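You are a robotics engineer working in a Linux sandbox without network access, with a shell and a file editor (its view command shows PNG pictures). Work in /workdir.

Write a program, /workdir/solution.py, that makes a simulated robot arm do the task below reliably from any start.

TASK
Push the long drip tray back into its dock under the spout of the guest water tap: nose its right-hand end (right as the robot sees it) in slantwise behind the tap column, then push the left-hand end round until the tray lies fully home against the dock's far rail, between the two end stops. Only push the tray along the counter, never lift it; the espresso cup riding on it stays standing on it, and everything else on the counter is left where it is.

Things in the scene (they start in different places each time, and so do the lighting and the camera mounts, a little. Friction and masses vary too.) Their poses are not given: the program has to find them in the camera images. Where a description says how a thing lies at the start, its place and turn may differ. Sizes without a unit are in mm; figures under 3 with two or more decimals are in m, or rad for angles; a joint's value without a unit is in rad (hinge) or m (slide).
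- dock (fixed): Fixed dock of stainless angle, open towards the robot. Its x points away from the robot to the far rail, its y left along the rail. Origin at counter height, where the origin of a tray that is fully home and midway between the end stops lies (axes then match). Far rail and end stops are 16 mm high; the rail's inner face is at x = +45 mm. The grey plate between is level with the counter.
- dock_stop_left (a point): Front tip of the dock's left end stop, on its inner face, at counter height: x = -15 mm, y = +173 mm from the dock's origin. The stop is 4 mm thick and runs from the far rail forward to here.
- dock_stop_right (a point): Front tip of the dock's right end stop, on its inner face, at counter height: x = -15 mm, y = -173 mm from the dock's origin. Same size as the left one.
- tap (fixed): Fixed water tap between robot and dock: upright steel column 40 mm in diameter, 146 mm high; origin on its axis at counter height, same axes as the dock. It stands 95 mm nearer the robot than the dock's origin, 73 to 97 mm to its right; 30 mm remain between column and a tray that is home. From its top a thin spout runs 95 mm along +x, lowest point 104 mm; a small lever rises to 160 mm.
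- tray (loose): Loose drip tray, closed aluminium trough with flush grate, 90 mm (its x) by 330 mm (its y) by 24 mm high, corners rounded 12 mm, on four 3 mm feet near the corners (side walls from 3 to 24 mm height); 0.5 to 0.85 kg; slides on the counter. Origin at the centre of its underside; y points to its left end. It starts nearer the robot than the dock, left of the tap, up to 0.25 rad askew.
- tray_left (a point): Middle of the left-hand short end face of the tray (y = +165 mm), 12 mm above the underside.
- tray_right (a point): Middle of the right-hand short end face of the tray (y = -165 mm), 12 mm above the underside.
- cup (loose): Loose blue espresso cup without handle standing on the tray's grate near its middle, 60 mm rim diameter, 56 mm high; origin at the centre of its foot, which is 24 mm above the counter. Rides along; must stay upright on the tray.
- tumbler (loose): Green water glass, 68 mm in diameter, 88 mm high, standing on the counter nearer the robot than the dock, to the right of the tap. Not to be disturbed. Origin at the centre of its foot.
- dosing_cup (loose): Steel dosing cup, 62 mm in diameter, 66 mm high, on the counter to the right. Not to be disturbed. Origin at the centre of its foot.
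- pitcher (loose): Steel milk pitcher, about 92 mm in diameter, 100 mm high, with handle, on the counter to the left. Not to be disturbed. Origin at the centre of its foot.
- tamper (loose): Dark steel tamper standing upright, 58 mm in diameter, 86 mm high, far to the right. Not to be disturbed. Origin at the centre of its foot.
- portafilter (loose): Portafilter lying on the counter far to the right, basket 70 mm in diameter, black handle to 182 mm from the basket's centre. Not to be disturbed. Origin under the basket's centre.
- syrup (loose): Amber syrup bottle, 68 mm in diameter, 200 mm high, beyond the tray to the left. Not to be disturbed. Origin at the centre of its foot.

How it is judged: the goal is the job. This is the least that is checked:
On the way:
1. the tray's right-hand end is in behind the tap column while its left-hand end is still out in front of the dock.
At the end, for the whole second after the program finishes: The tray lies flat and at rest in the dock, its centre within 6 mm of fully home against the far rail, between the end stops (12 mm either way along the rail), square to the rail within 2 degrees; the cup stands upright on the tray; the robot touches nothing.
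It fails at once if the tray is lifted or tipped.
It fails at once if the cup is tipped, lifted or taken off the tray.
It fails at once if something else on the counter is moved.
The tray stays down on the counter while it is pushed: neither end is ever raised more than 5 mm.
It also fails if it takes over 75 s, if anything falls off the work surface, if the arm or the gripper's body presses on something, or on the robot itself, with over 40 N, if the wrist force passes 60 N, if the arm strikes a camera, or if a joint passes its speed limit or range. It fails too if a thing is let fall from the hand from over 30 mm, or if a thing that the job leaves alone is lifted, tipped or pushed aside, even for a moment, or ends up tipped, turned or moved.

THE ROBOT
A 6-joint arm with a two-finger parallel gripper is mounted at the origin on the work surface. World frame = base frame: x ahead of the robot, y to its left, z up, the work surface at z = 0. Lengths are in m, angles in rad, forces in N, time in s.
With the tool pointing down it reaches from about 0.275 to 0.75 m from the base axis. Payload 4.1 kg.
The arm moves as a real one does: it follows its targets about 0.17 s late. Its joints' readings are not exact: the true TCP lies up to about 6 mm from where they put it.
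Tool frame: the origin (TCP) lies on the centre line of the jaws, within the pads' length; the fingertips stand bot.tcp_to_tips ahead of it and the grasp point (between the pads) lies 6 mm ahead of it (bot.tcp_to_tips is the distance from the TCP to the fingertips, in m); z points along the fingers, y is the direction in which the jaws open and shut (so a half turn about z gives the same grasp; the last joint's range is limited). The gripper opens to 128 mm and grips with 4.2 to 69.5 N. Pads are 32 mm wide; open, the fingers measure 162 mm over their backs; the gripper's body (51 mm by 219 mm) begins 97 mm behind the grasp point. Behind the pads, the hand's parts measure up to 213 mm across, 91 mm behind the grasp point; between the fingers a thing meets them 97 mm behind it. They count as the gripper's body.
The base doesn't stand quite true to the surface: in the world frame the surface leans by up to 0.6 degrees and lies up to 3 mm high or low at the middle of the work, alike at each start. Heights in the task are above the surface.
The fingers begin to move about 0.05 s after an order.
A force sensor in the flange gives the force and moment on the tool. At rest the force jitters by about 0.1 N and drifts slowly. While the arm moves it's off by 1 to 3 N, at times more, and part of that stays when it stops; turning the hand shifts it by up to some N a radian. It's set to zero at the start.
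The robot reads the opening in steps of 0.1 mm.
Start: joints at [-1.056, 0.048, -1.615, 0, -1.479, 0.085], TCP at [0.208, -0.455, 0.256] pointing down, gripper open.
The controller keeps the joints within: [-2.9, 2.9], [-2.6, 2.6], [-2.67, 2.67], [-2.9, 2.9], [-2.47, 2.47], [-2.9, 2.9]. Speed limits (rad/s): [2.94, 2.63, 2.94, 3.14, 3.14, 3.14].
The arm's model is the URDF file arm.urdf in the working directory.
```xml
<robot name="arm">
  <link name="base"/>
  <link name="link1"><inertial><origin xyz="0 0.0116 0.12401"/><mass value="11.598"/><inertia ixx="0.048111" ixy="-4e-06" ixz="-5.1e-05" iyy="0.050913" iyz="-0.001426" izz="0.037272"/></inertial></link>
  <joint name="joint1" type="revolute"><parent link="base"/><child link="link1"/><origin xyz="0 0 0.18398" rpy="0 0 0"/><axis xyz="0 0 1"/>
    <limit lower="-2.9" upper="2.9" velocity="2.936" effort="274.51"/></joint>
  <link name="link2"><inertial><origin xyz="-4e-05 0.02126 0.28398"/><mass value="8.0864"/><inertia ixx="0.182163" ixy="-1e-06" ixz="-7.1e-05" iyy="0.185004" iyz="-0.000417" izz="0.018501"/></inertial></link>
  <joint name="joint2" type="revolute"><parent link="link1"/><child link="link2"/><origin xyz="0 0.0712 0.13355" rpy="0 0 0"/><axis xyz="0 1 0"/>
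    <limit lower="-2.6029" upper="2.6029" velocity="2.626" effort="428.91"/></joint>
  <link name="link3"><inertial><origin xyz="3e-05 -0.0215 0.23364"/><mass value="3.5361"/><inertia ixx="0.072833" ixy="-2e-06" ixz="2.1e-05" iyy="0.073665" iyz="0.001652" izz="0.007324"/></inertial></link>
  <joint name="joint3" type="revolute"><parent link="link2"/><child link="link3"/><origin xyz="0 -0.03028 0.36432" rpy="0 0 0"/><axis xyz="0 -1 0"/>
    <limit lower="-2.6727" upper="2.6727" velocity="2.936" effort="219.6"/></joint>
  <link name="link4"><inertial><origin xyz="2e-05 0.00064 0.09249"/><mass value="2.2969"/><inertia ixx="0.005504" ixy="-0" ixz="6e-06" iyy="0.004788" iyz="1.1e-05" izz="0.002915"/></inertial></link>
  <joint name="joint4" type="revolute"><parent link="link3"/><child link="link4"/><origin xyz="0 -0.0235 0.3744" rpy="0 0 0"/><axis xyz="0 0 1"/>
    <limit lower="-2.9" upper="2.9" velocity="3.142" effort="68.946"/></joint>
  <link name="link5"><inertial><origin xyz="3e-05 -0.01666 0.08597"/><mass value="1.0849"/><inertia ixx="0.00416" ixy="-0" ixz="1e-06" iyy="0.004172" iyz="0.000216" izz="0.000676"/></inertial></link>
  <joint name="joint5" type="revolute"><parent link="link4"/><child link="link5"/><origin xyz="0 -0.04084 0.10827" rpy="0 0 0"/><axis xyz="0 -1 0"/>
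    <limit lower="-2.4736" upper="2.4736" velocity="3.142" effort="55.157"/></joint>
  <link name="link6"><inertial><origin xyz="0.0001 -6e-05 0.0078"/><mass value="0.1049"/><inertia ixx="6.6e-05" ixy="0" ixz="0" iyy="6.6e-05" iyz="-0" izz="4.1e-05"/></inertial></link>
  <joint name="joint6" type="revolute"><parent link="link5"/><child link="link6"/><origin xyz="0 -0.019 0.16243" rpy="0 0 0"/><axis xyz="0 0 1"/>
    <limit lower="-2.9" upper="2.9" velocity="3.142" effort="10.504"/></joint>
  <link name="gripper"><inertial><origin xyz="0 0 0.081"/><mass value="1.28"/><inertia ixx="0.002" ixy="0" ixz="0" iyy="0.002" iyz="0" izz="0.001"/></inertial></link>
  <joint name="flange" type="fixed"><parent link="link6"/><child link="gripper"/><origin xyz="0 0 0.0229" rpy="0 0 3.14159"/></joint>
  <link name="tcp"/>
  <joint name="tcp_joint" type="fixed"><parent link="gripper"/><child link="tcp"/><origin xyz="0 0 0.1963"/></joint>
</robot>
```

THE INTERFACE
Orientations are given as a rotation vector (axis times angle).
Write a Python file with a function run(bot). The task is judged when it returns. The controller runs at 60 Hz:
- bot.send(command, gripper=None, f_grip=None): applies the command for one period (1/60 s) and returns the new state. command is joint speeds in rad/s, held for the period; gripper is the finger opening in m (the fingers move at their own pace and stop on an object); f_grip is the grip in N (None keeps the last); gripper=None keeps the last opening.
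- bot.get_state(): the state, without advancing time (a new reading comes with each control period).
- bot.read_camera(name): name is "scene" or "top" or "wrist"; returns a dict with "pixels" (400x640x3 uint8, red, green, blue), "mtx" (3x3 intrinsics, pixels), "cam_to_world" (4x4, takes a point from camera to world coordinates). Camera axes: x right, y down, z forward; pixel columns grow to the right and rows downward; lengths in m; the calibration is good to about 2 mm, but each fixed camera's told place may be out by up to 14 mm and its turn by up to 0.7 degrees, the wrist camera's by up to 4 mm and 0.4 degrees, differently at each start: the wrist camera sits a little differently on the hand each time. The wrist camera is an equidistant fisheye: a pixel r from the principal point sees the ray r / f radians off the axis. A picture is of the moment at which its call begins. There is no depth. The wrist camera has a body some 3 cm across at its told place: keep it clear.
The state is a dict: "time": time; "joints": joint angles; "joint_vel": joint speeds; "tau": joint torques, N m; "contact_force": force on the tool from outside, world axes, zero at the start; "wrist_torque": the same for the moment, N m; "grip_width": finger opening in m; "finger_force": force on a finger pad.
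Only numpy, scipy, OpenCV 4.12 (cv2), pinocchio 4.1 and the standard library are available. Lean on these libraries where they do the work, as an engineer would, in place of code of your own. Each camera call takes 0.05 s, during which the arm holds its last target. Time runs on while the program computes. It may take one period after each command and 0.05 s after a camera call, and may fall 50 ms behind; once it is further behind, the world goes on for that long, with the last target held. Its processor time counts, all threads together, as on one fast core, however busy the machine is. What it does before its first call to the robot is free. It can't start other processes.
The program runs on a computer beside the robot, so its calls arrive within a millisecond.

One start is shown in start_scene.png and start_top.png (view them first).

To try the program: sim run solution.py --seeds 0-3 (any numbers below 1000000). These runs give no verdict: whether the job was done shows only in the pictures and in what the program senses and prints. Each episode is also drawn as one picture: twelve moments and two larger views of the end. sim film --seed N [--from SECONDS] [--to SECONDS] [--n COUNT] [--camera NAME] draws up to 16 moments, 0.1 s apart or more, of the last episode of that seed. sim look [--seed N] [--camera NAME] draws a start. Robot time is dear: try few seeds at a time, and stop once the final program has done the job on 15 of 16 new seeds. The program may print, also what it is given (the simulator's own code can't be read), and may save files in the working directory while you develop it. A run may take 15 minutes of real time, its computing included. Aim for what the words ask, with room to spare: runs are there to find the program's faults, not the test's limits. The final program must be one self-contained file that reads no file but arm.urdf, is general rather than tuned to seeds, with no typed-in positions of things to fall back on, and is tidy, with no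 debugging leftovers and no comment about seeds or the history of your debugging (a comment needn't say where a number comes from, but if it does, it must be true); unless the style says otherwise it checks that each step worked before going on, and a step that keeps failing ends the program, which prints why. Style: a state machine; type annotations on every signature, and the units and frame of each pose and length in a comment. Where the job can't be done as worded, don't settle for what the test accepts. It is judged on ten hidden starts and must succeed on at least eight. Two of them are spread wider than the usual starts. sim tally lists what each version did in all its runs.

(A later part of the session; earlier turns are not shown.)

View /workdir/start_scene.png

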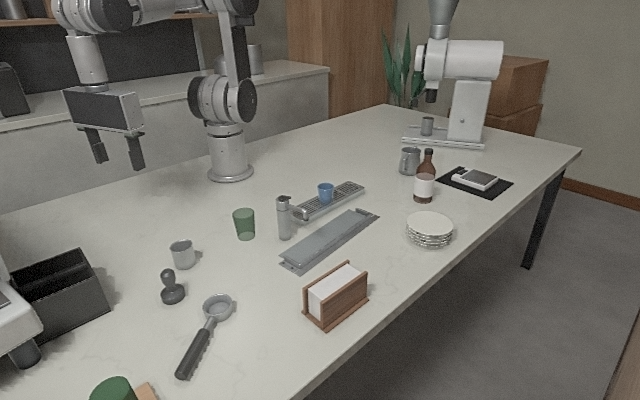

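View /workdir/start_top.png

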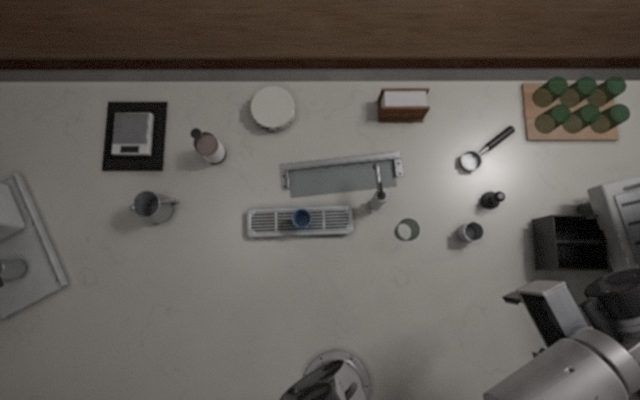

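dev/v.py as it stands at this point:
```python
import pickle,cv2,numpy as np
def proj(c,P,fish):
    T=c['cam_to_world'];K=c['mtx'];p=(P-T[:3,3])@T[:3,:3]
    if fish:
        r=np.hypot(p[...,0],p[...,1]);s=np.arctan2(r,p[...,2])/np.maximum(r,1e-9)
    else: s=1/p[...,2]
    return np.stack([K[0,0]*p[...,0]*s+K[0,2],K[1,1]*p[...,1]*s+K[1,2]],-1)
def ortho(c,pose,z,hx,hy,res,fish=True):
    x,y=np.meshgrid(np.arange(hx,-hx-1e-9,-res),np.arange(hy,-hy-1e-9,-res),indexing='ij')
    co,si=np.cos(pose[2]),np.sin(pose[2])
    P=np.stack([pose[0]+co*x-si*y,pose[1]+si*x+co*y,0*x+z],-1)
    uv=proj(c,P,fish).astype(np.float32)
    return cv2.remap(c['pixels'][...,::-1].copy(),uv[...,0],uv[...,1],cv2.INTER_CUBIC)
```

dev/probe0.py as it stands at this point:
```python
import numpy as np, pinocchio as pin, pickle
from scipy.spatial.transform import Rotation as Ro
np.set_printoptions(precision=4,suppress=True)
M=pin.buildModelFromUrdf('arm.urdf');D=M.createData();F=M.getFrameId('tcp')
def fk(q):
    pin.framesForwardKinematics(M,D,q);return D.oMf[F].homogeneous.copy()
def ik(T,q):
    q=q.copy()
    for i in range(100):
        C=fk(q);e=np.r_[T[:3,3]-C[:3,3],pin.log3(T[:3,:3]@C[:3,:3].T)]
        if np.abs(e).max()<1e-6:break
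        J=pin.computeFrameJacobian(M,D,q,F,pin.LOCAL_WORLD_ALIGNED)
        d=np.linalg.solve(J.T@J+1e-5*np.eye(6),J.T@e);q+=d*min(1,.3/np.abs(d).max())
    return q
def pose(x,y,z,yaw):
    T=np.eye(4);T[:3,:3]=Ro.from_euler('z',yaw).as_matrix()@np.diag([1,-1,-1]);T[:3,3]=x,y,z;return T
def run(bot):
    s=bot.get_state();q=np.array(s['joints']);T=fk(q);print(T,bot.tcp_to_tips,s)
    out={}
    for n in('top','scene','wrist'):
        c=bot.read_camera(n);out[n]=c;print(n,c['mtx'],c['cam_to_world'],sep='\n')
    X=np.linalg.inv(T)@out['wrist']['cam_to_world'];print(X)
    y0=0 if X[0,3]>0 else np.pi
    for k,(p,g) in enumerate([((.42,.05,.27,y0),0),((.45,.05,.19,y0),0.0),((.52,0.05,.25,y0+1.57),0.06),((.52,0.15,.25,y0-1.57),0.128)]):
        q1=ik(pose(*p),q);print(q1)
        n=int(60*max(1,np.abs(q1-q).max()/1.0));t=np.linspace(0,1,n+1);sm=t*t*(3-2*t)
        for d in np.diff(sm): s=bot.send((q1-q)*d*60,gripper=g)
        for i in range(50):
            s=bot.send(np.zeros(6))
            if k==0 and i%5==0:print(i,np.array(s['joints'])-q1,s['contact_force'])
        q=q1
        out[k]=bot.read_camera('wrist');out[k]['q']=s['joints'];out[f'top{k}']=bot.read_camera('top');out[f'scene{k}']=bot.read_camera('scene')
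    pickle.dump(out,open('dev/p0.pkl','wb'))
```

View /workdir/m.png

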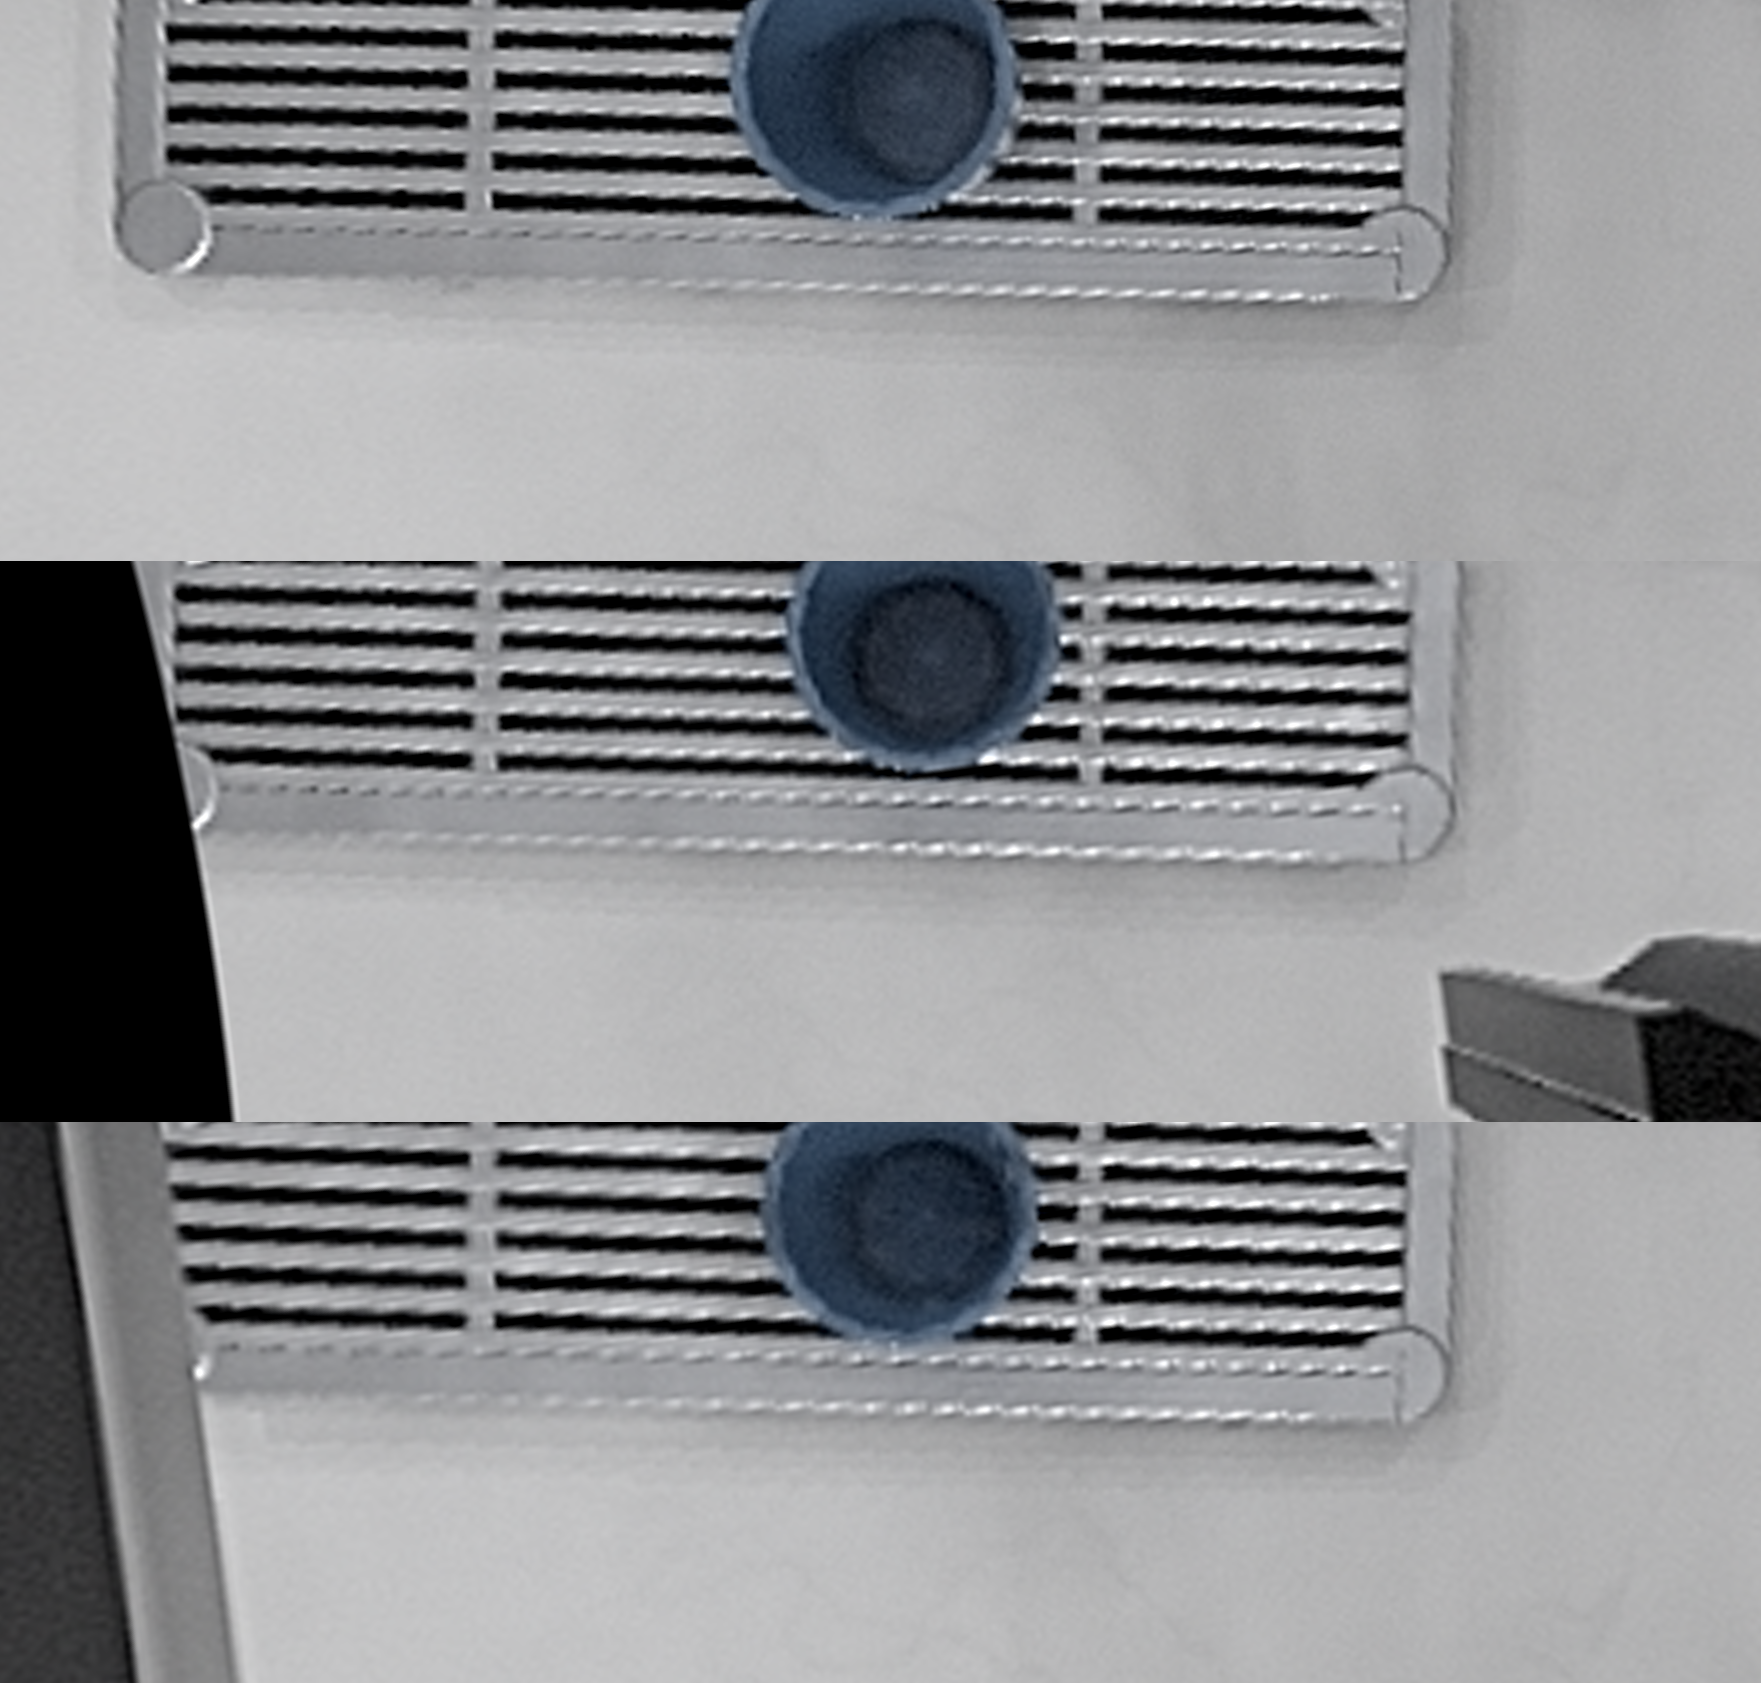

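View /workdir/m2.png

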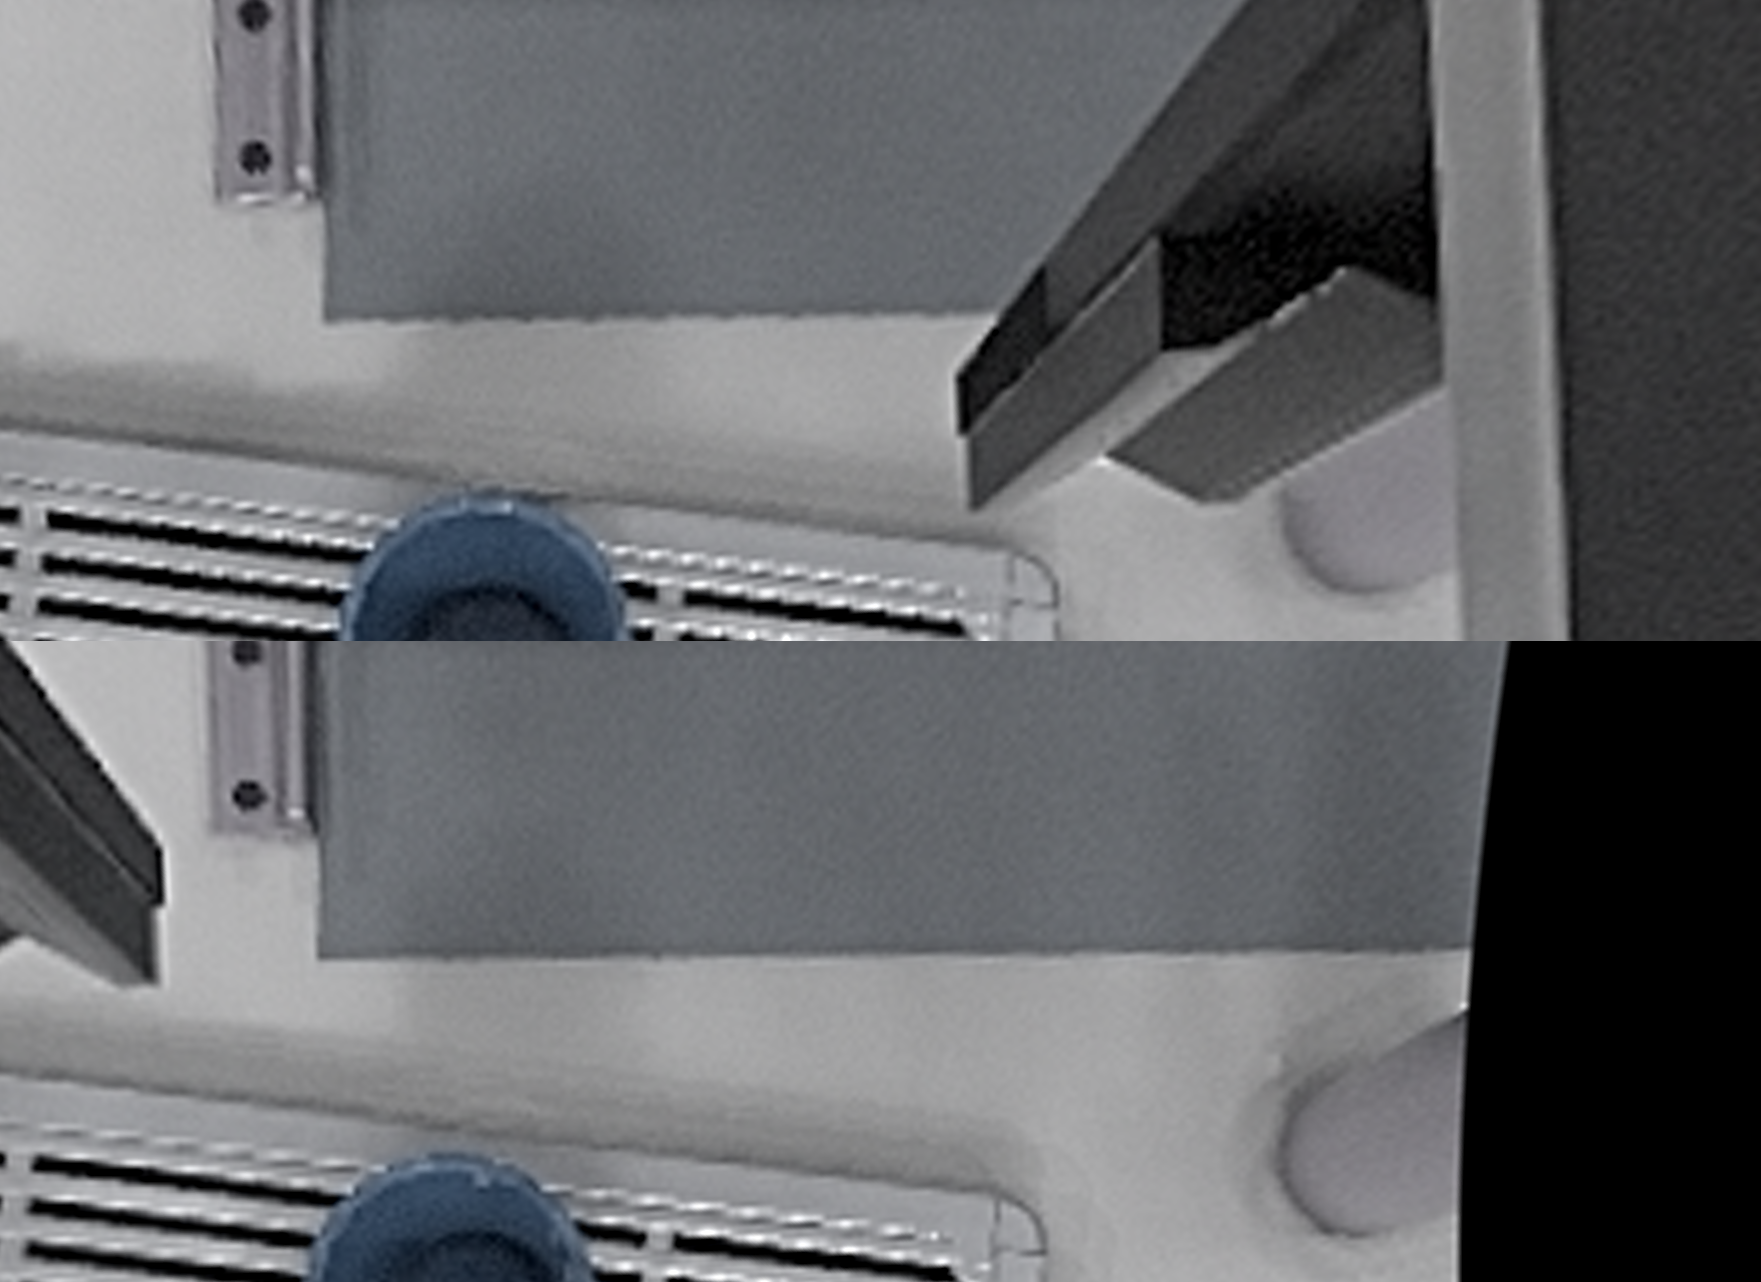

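```bash
cd /workdir; cat > dev/meas.py <<'E'
import sys;sys.path.insert(0,'dev')
from v import *
np.set_printoptions(precision=1,suppress=True,linewidth=200)
o=pickle.load(open('dev/p0.pkl','rb'))
def edges(p,h,res,th):
    g=np.gradient(cv2.GaussianBlur(p[:,None].astype(np.float32),(0,0),2).ravel());a=abs(g)
    i=[k for k in range(1,len(g)-1) if a[k]>th and a[k]>=a[k-1] and a[k]>a[k+1]]
    return [(round((h-k*res)*1e3,1),int(np.sign(g[k]))) for k in i]
ims=[]
for k in (0,1,2,3):
    a=ortho(o[k],(.5535,.156,-.161),.024,.06,.2,.00025);ims.append(a);g=a.mean(2)
    print(k,'x',edges(g[:,250:450].mean(1),.06,.00025,3));print(' x',edges(g[:,1150:1350].mean(1),.06,.00025,3))
    print(' y',edges(g[160:320].mean(0),.2,.00025,2))
cv2.imwrite('m.png',np.vstack(ims[1:3]+[ortho(o[k],(.6845,.01,-.035),.0,.08,.2+.02,.000275)[:,:1601] for k in (2,3)]))
E
python3 dev/meas.py
```

View /workdir/m.png

```text
0 x [(57.7, 1), (47.0, -1), (44.5, 1), (40.0, -1), (36.0, 1), (30.0, -1), (25.7, 1), (19.7, -1), (15.5, 1), (9.7, -1), (5.5, 1), (-0.5, -1), (-4.5, 1), (-10.5, -1), (-14.5, 1), (-20.0, -1)]
 x [(57.7, 1), (48.2, 1), (46.2, -1), (42.5, 1), (40.0, -1), (36.2, 1), (32.2, 1), (29.8, -1), (26.0, 1), (22.0, 1), (19.7, -1), (15.5, 1), (12.0, 1), (9.7, -1), (5.7, 1), (1.7, 1), (-0.8, -1), (-4.8, 1), (-8.3, 1), (-10.8, -1), (-14.5, 1), (-18.5, 1), (-20.5, -1), (-22.3, 1), (-31.0, 1), (-33.0, -1), (-35.8, 1)]
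 y [(170.5, -1), (157.8, -1), (82.2, 1), (75.8, -1), (-69.0, 1), (-75.0, -1), (-152.2, 1), (-162.5, -1), (-166.5, 1)]
1 x [(57.5, 1), (46.8, -1), (44.5, 1), (42.2, 1), (40.0, -1), (35.8, 1), (32.0, 1), (29.8, -1), (25.5, 1), (19.5, -1), (15.2, 1), (9.5, -1), (5.5, 1), (-0.8, -1), (-4.8, 1), (-10.8, -1), (-14.8, 1), (-20.3, -1), (-32.8, 1)]
 x [(57.7, 1), (48.0, 1), (46.2, -1), (44.5, 1), (42.2, 1), (40.0, -1), (36.0, 1), (31.8, 1), (29.8, -1), (25.7, 1), (21.8, 1), (19.7, -1), (15.5, 1), (11.7, 1), (9.5, -1), (5.5, 1), (1.2, 1), (-0.8, -1), (-4.8, 1), (-8.8, 1), (-10.8, -1), (-15.0, 1), (-19.0, 1), (-20.8, -1), (-22.3, 1), (-31.2, 1), (-33.2, -1)]
 y [(170.8, -1), (168.0, 1), (160.8, 1), (158.5, -1), (83.0, 1), (76.3, -1), (12.8, -1), (-55.5, -1), (-69.0, 1), (-75.2, -1), (-149.5, -1), (-151.5, 1), (-162.5, -1), (-167.0, 1)]
2 x [(57.7, 1), (46.5, -1), (44.5, 1), (42.5, 1), (40.0, -1), (36.0, 1), (29.8, -1), (25.7, 1), (19.7, -1), (15.5, 1), (9.7, -1), (5.5, 1), (-0.5, -1), (-4.5, 1), (-10.5, -1), (-14.5, 1), (-20.0, -1)]
 x [(57.7, 1), (48.5, 1), (46.2, -1), (42.7, 1), (40.0, -1), (36.2, 1), (32.2, 1), (29.8, -1), (26.0, 1), (22.0, 1), (19.7, -1), (15.8, 1), (12.0, 1), (9.7, -1), (5.7, 1), (2.0, 1), (-0.8, -1), (-4.5, 1), (-8.3, 1), (-10.8, -1), (-14.5, 1), (-18.5, 1), (-20.3, -1), (-22.3, 1), (-30.8, 1), (-33.0, -1)]
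 y [(158.5, 1), (156.2, -1), (154.2, 1), (81.2, 1), (75.0, -1), (-0.8, -1), (-59.2, 1), (-70.5, 1), (-76.0, -1), (-153.2, 1), (-163.2, -1)]
3 x [(58.2, 1), (47.2, -1), (45.0, 1), (40.2, -1), (36.5, 1), (30.0, -1), (26.2, 1), (20.0, -1), (16.2, 1), (10.0, -1), (6.2, 1), (0.0, -1), (-4.0, 1), (-10.3, -1), (-14.0, 1)]
 x [(57.7, 1), (48.5, 1), (46.5, -1), (44.2, 1), (42.7, 1), (40.2, -1), (36.2, 1), (32.2, 1), (29.8, -1), (26.0, 1), (22.2, 1), (19.7, -1), (15.8, 1), (12.2, 1), (9.7, -1), (5.7, 1), (2.0, 1), (-0.5, -1), (-4.5, 1), (-8.3, 1), (-10.5, -1), (-14.5, 1), (-18.3, 1), (-20.3, -1), (-22.3, 1), (-30.8, 1), (-32.8, -1)]
 y [(179.0, 1), (83.0, 1), (75.8, -1), (-59.0, -1), (-69.7, 1), (-75.0, -1), (-152.2, 1), (-162.5, -1), (-164.5, 1), (-166.5, 1)]
```

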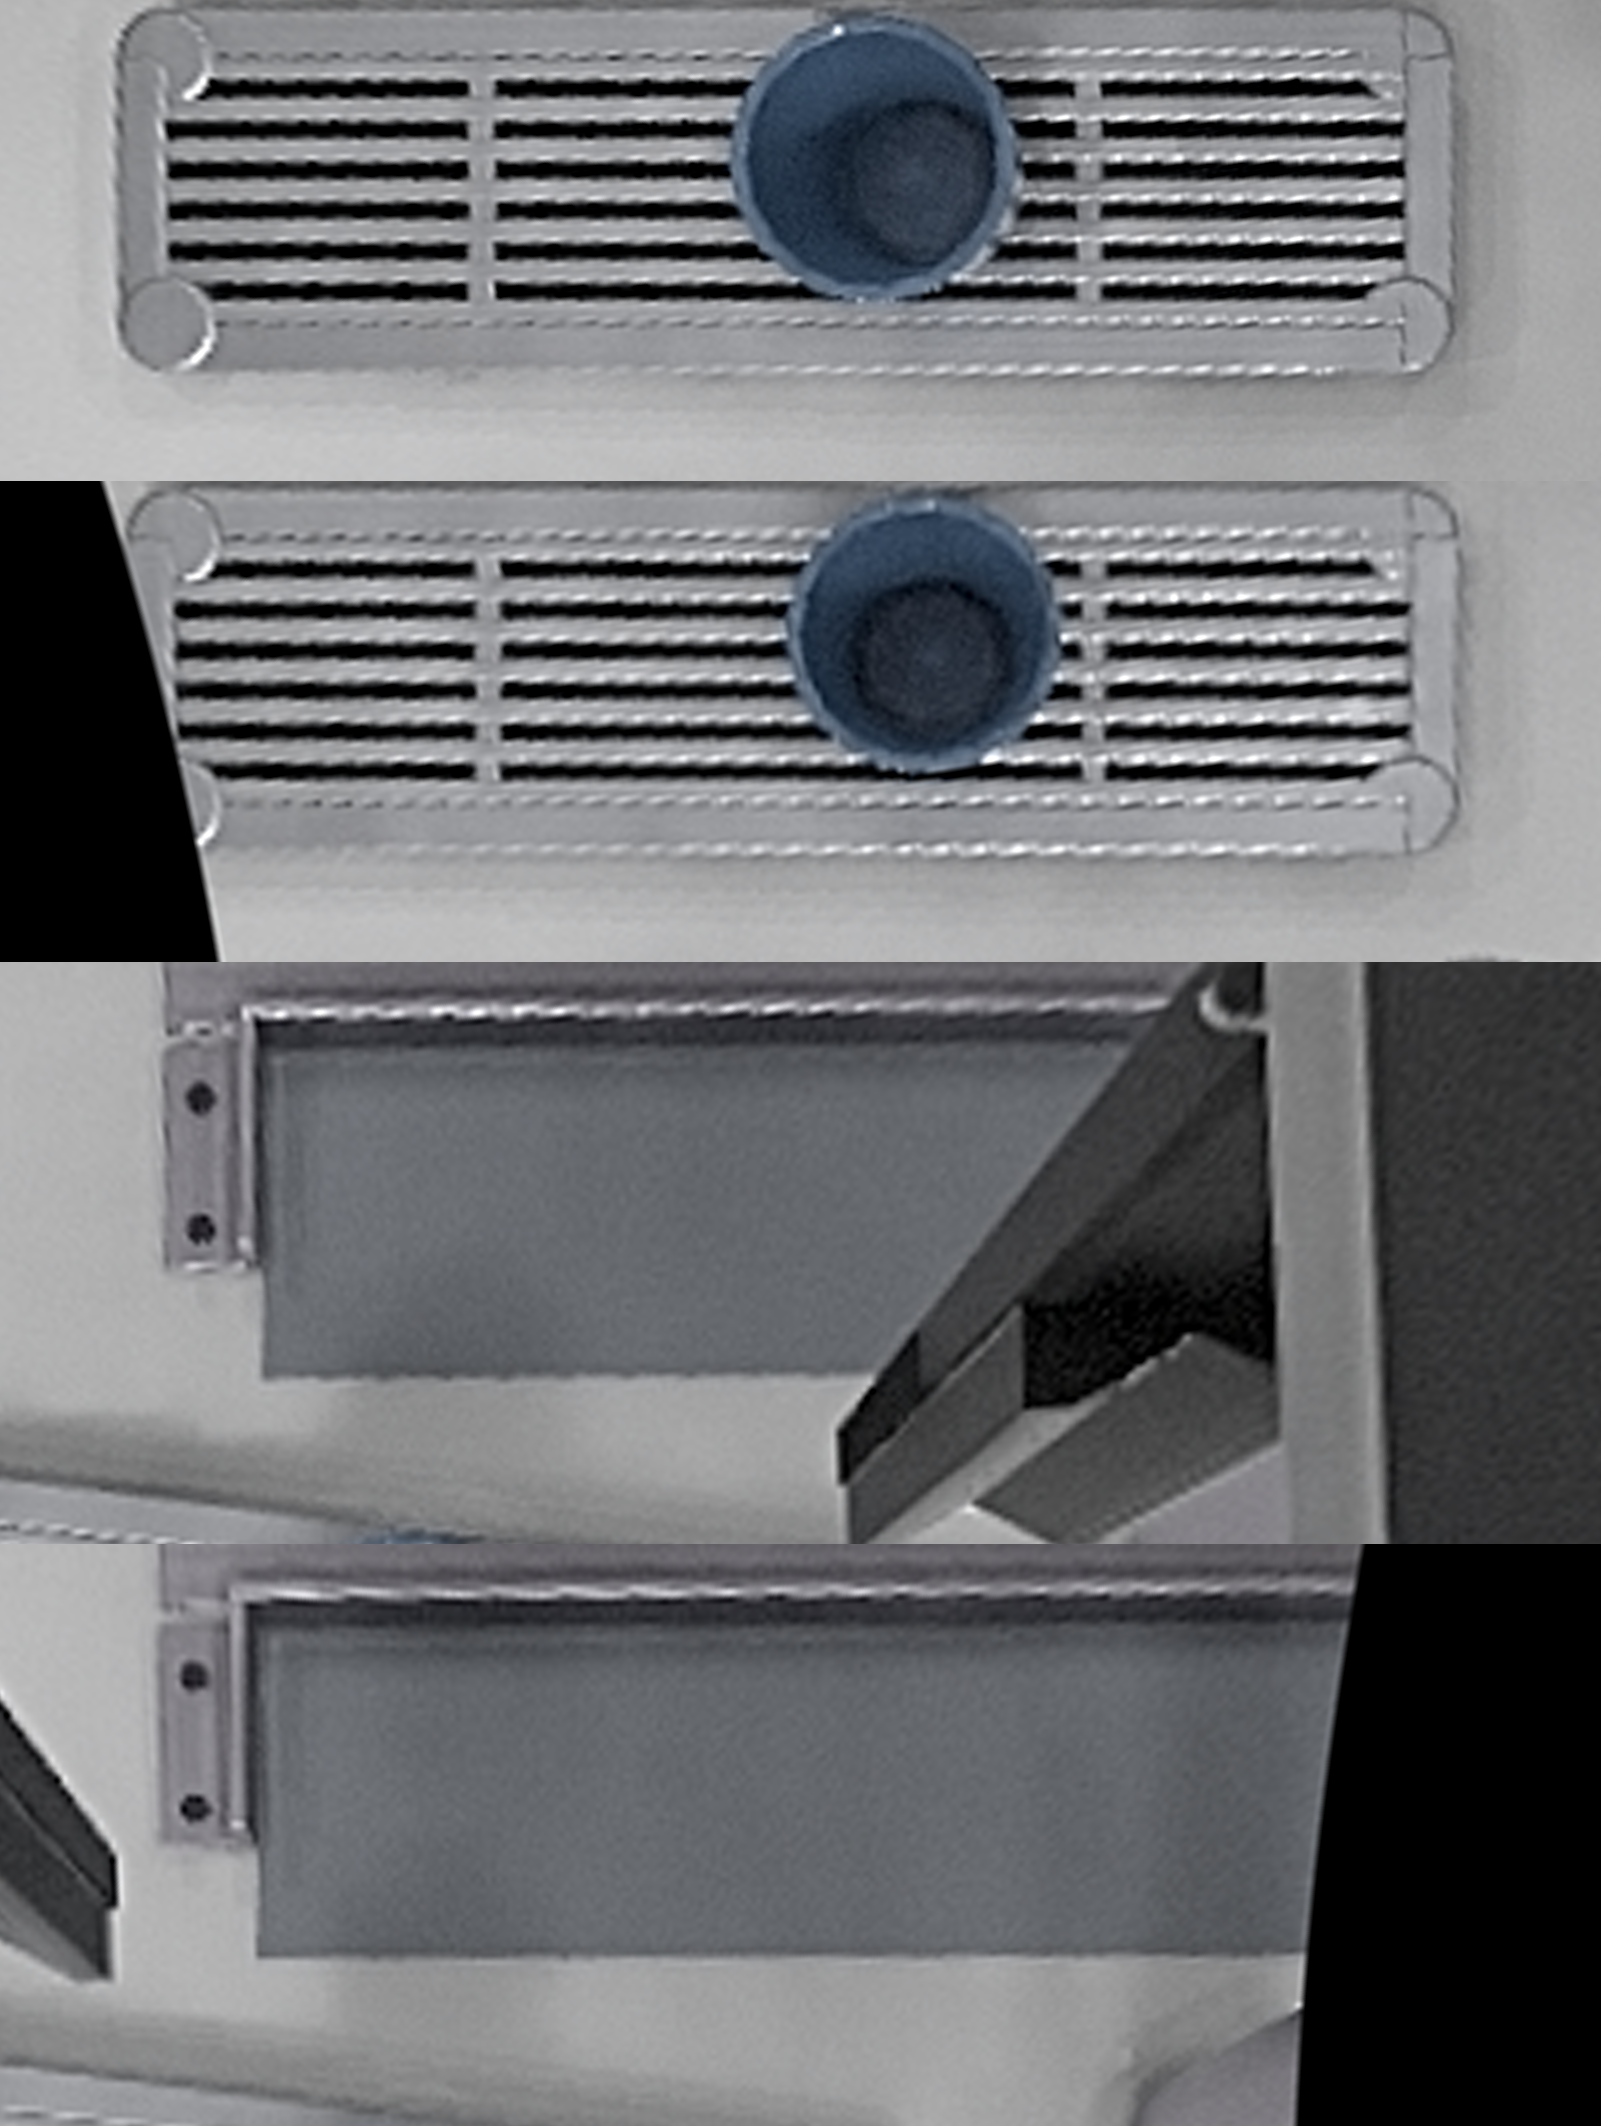

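```bash
cd /workdir; python3 - <<'E'
s=open('dev/probe0.py').read()
s=s[:s.index('def run')]+'''
def run(bot):
    import cv2,os,time
    q=np.array(bot.get_state()['joints']);out={'top':bot.read_camera('top')}
    c=out['top'];p=cv2.GaussianBlur(c['pixels'].astype(np.float32),(0,0),3);b=(p[...,2]-p[...,0])/(p[...,2]+p[...,0]+20)
    b[:130]=0;b[290:]=0;b[:,:150]=0;b[:,480:]=0
    v,u=np.unravel_index(b.argmax(),b.shape);T=c['cam_to_world'];r=T[:3,:3]@np.linalg.solve(c['mtx'],[u,v,1]);P=T[:3,3]+r*(.06-T[2,3])/r[2]
    print(P,b.max())
    for k,p in enumerate([(P[0]+.02,P[1]-.05,.25,0)]):
        q1=ik(pose(*p),q)
        n=int(60*max(1,np.abs(q1-q).max()/.8));t=np.linspace(0,1,n+1);sm=t*t*(3-2*t)
        for d in np.diff(sm): s=bot.send((q1-q)*d*60,gripper=.128)
        for i in range(30): s=bot.send(np.zeros(6))
        q=q1
        out[k]=bot.read_camera('wrist');out[k]['q']=s['joints']
    print(np.linalg.inv(fk(s['joints']))@out[0]['cam_to_world'])
    pickle.dump(out,open('dev/s_%d.pkl'%int(P[0]*1e6),'wb'))
'''
open('dev/probe1.py','w').write(s)
E
sim run dev/probe1.py --seeds 1-5
python3 -c "
import pickle,cv2,numpy as np,glob
im=[cv2.resize(pickle.load(open(f,'rb'))[0]['pixels'][:310,:,::-1],None,fx=1.5,fy=1.5,interpolation=cv2.INTER_CUBIC) for f in sorted(glob.glob('dev/s_*'))]
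im.append(im[0]*0)
cv2.imwrite('m.png',np.vstack([np.hstack(im[i:i+2]) for i in (0,2,4)]))"
```

View /workdir/m.png

```text
seed 1: ran (3.72 s)
  peaks (forces smoothed over 0.04 s; joint_speed as a share of its limit): {'wrist_N': 1.97, 'joint_speed': 0.41}
  printed:
    [0.5352 0.2453 0.06  ] 0.2155701
    [[ 0.0001 -0.9766 -0.2151  0.0674]
     [ 1.     -0.0001  0.0007 -0.0096]
     [-0.0007 -0.2151  0.9766 -0.1766]
     [ 0.      0.      0.      1.    ]]
seed 2: ran (3.3 s)
  peaks (forces smoothed over 0.04 s; joint_speed as a share of its limit): {'wrist_N': 2.46, 'joint_speed': 0.41}
  printed:
    [0.5828 0.053  0.06  ] 0.22294071
    [[ 0.0001 -0.9766 -0.2151  0.0674]
     [ 1.     -0.0001  0.0007 -0.0096]
     [-0.0007 -0.2151  0.9766 -0.1766]
     [ 0.      0.      0.      1.    ]]
seed 3: ran (3.2 s)
  peaks (forces smoothed over 0.04 s; joint_speed as a share of its limit): {'wrist_N': 2.38, 'joint_speed': 0.41}
  printed:
    [0.5401 0.0044 0.06  ] 0.18297237
    [[ 0.0001 -0.9766 -0.2151  0.0674]
     [ 1.     -0.0001  0.0006 -0.0096]
     [-0.0006 -0.2151  0.9766 -0.1766]
     [ 0.      0.      0.      1.    ]]
seed 4: ran (3.32 s)
  peaks (forces smoothed over 0.04 s; joint_speed as a share of its limit): {'wrist_N': 2.07, 'joint_speed': 0.41}
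  printed:
    [0.5048 0.051  0.06  ] 0.1686631
    [[ 0.0001 -0.9766 -0.2151  0.0674]
     [ 1.     -0.0001  0.0006 -0.0096]
     [-0.0006 -0.2151  0.9766 -0.1766]
     [ 0.      0.      0.      1.    ]]
seed 5: ran (3.58 s)
  peaks (forces smoothed over 0.04 s; joint_speed as a share of its limit): {'wrist_N': 1.86, 'joint_speed': 0.41}
  printed:
    [0.5012 0.162  0.06  ] 0.22556256
    [[ 0.0001 -0.9766 -0.2151  0.0674]
     [ 1.     -0.0001  0.0007 -0.0096]
     [-0.0006 -0.2151  0.9766 -0.1766]
     [ 0.      0.      0.      1.    ]]
seed 1 drawn, picture: /workdir/pics/film_6_1.png
seed 2 drawn, picture: /workdir/pics/film_6_2.png
seed 3 drawn, picture: /workdir/pics/film_6_3.png
seed 4 drawn, picture: /workdir/pics/film_6_4.png
seed 5 drawn, picture: /workdir/pics/film_6_5.png
5 run
```

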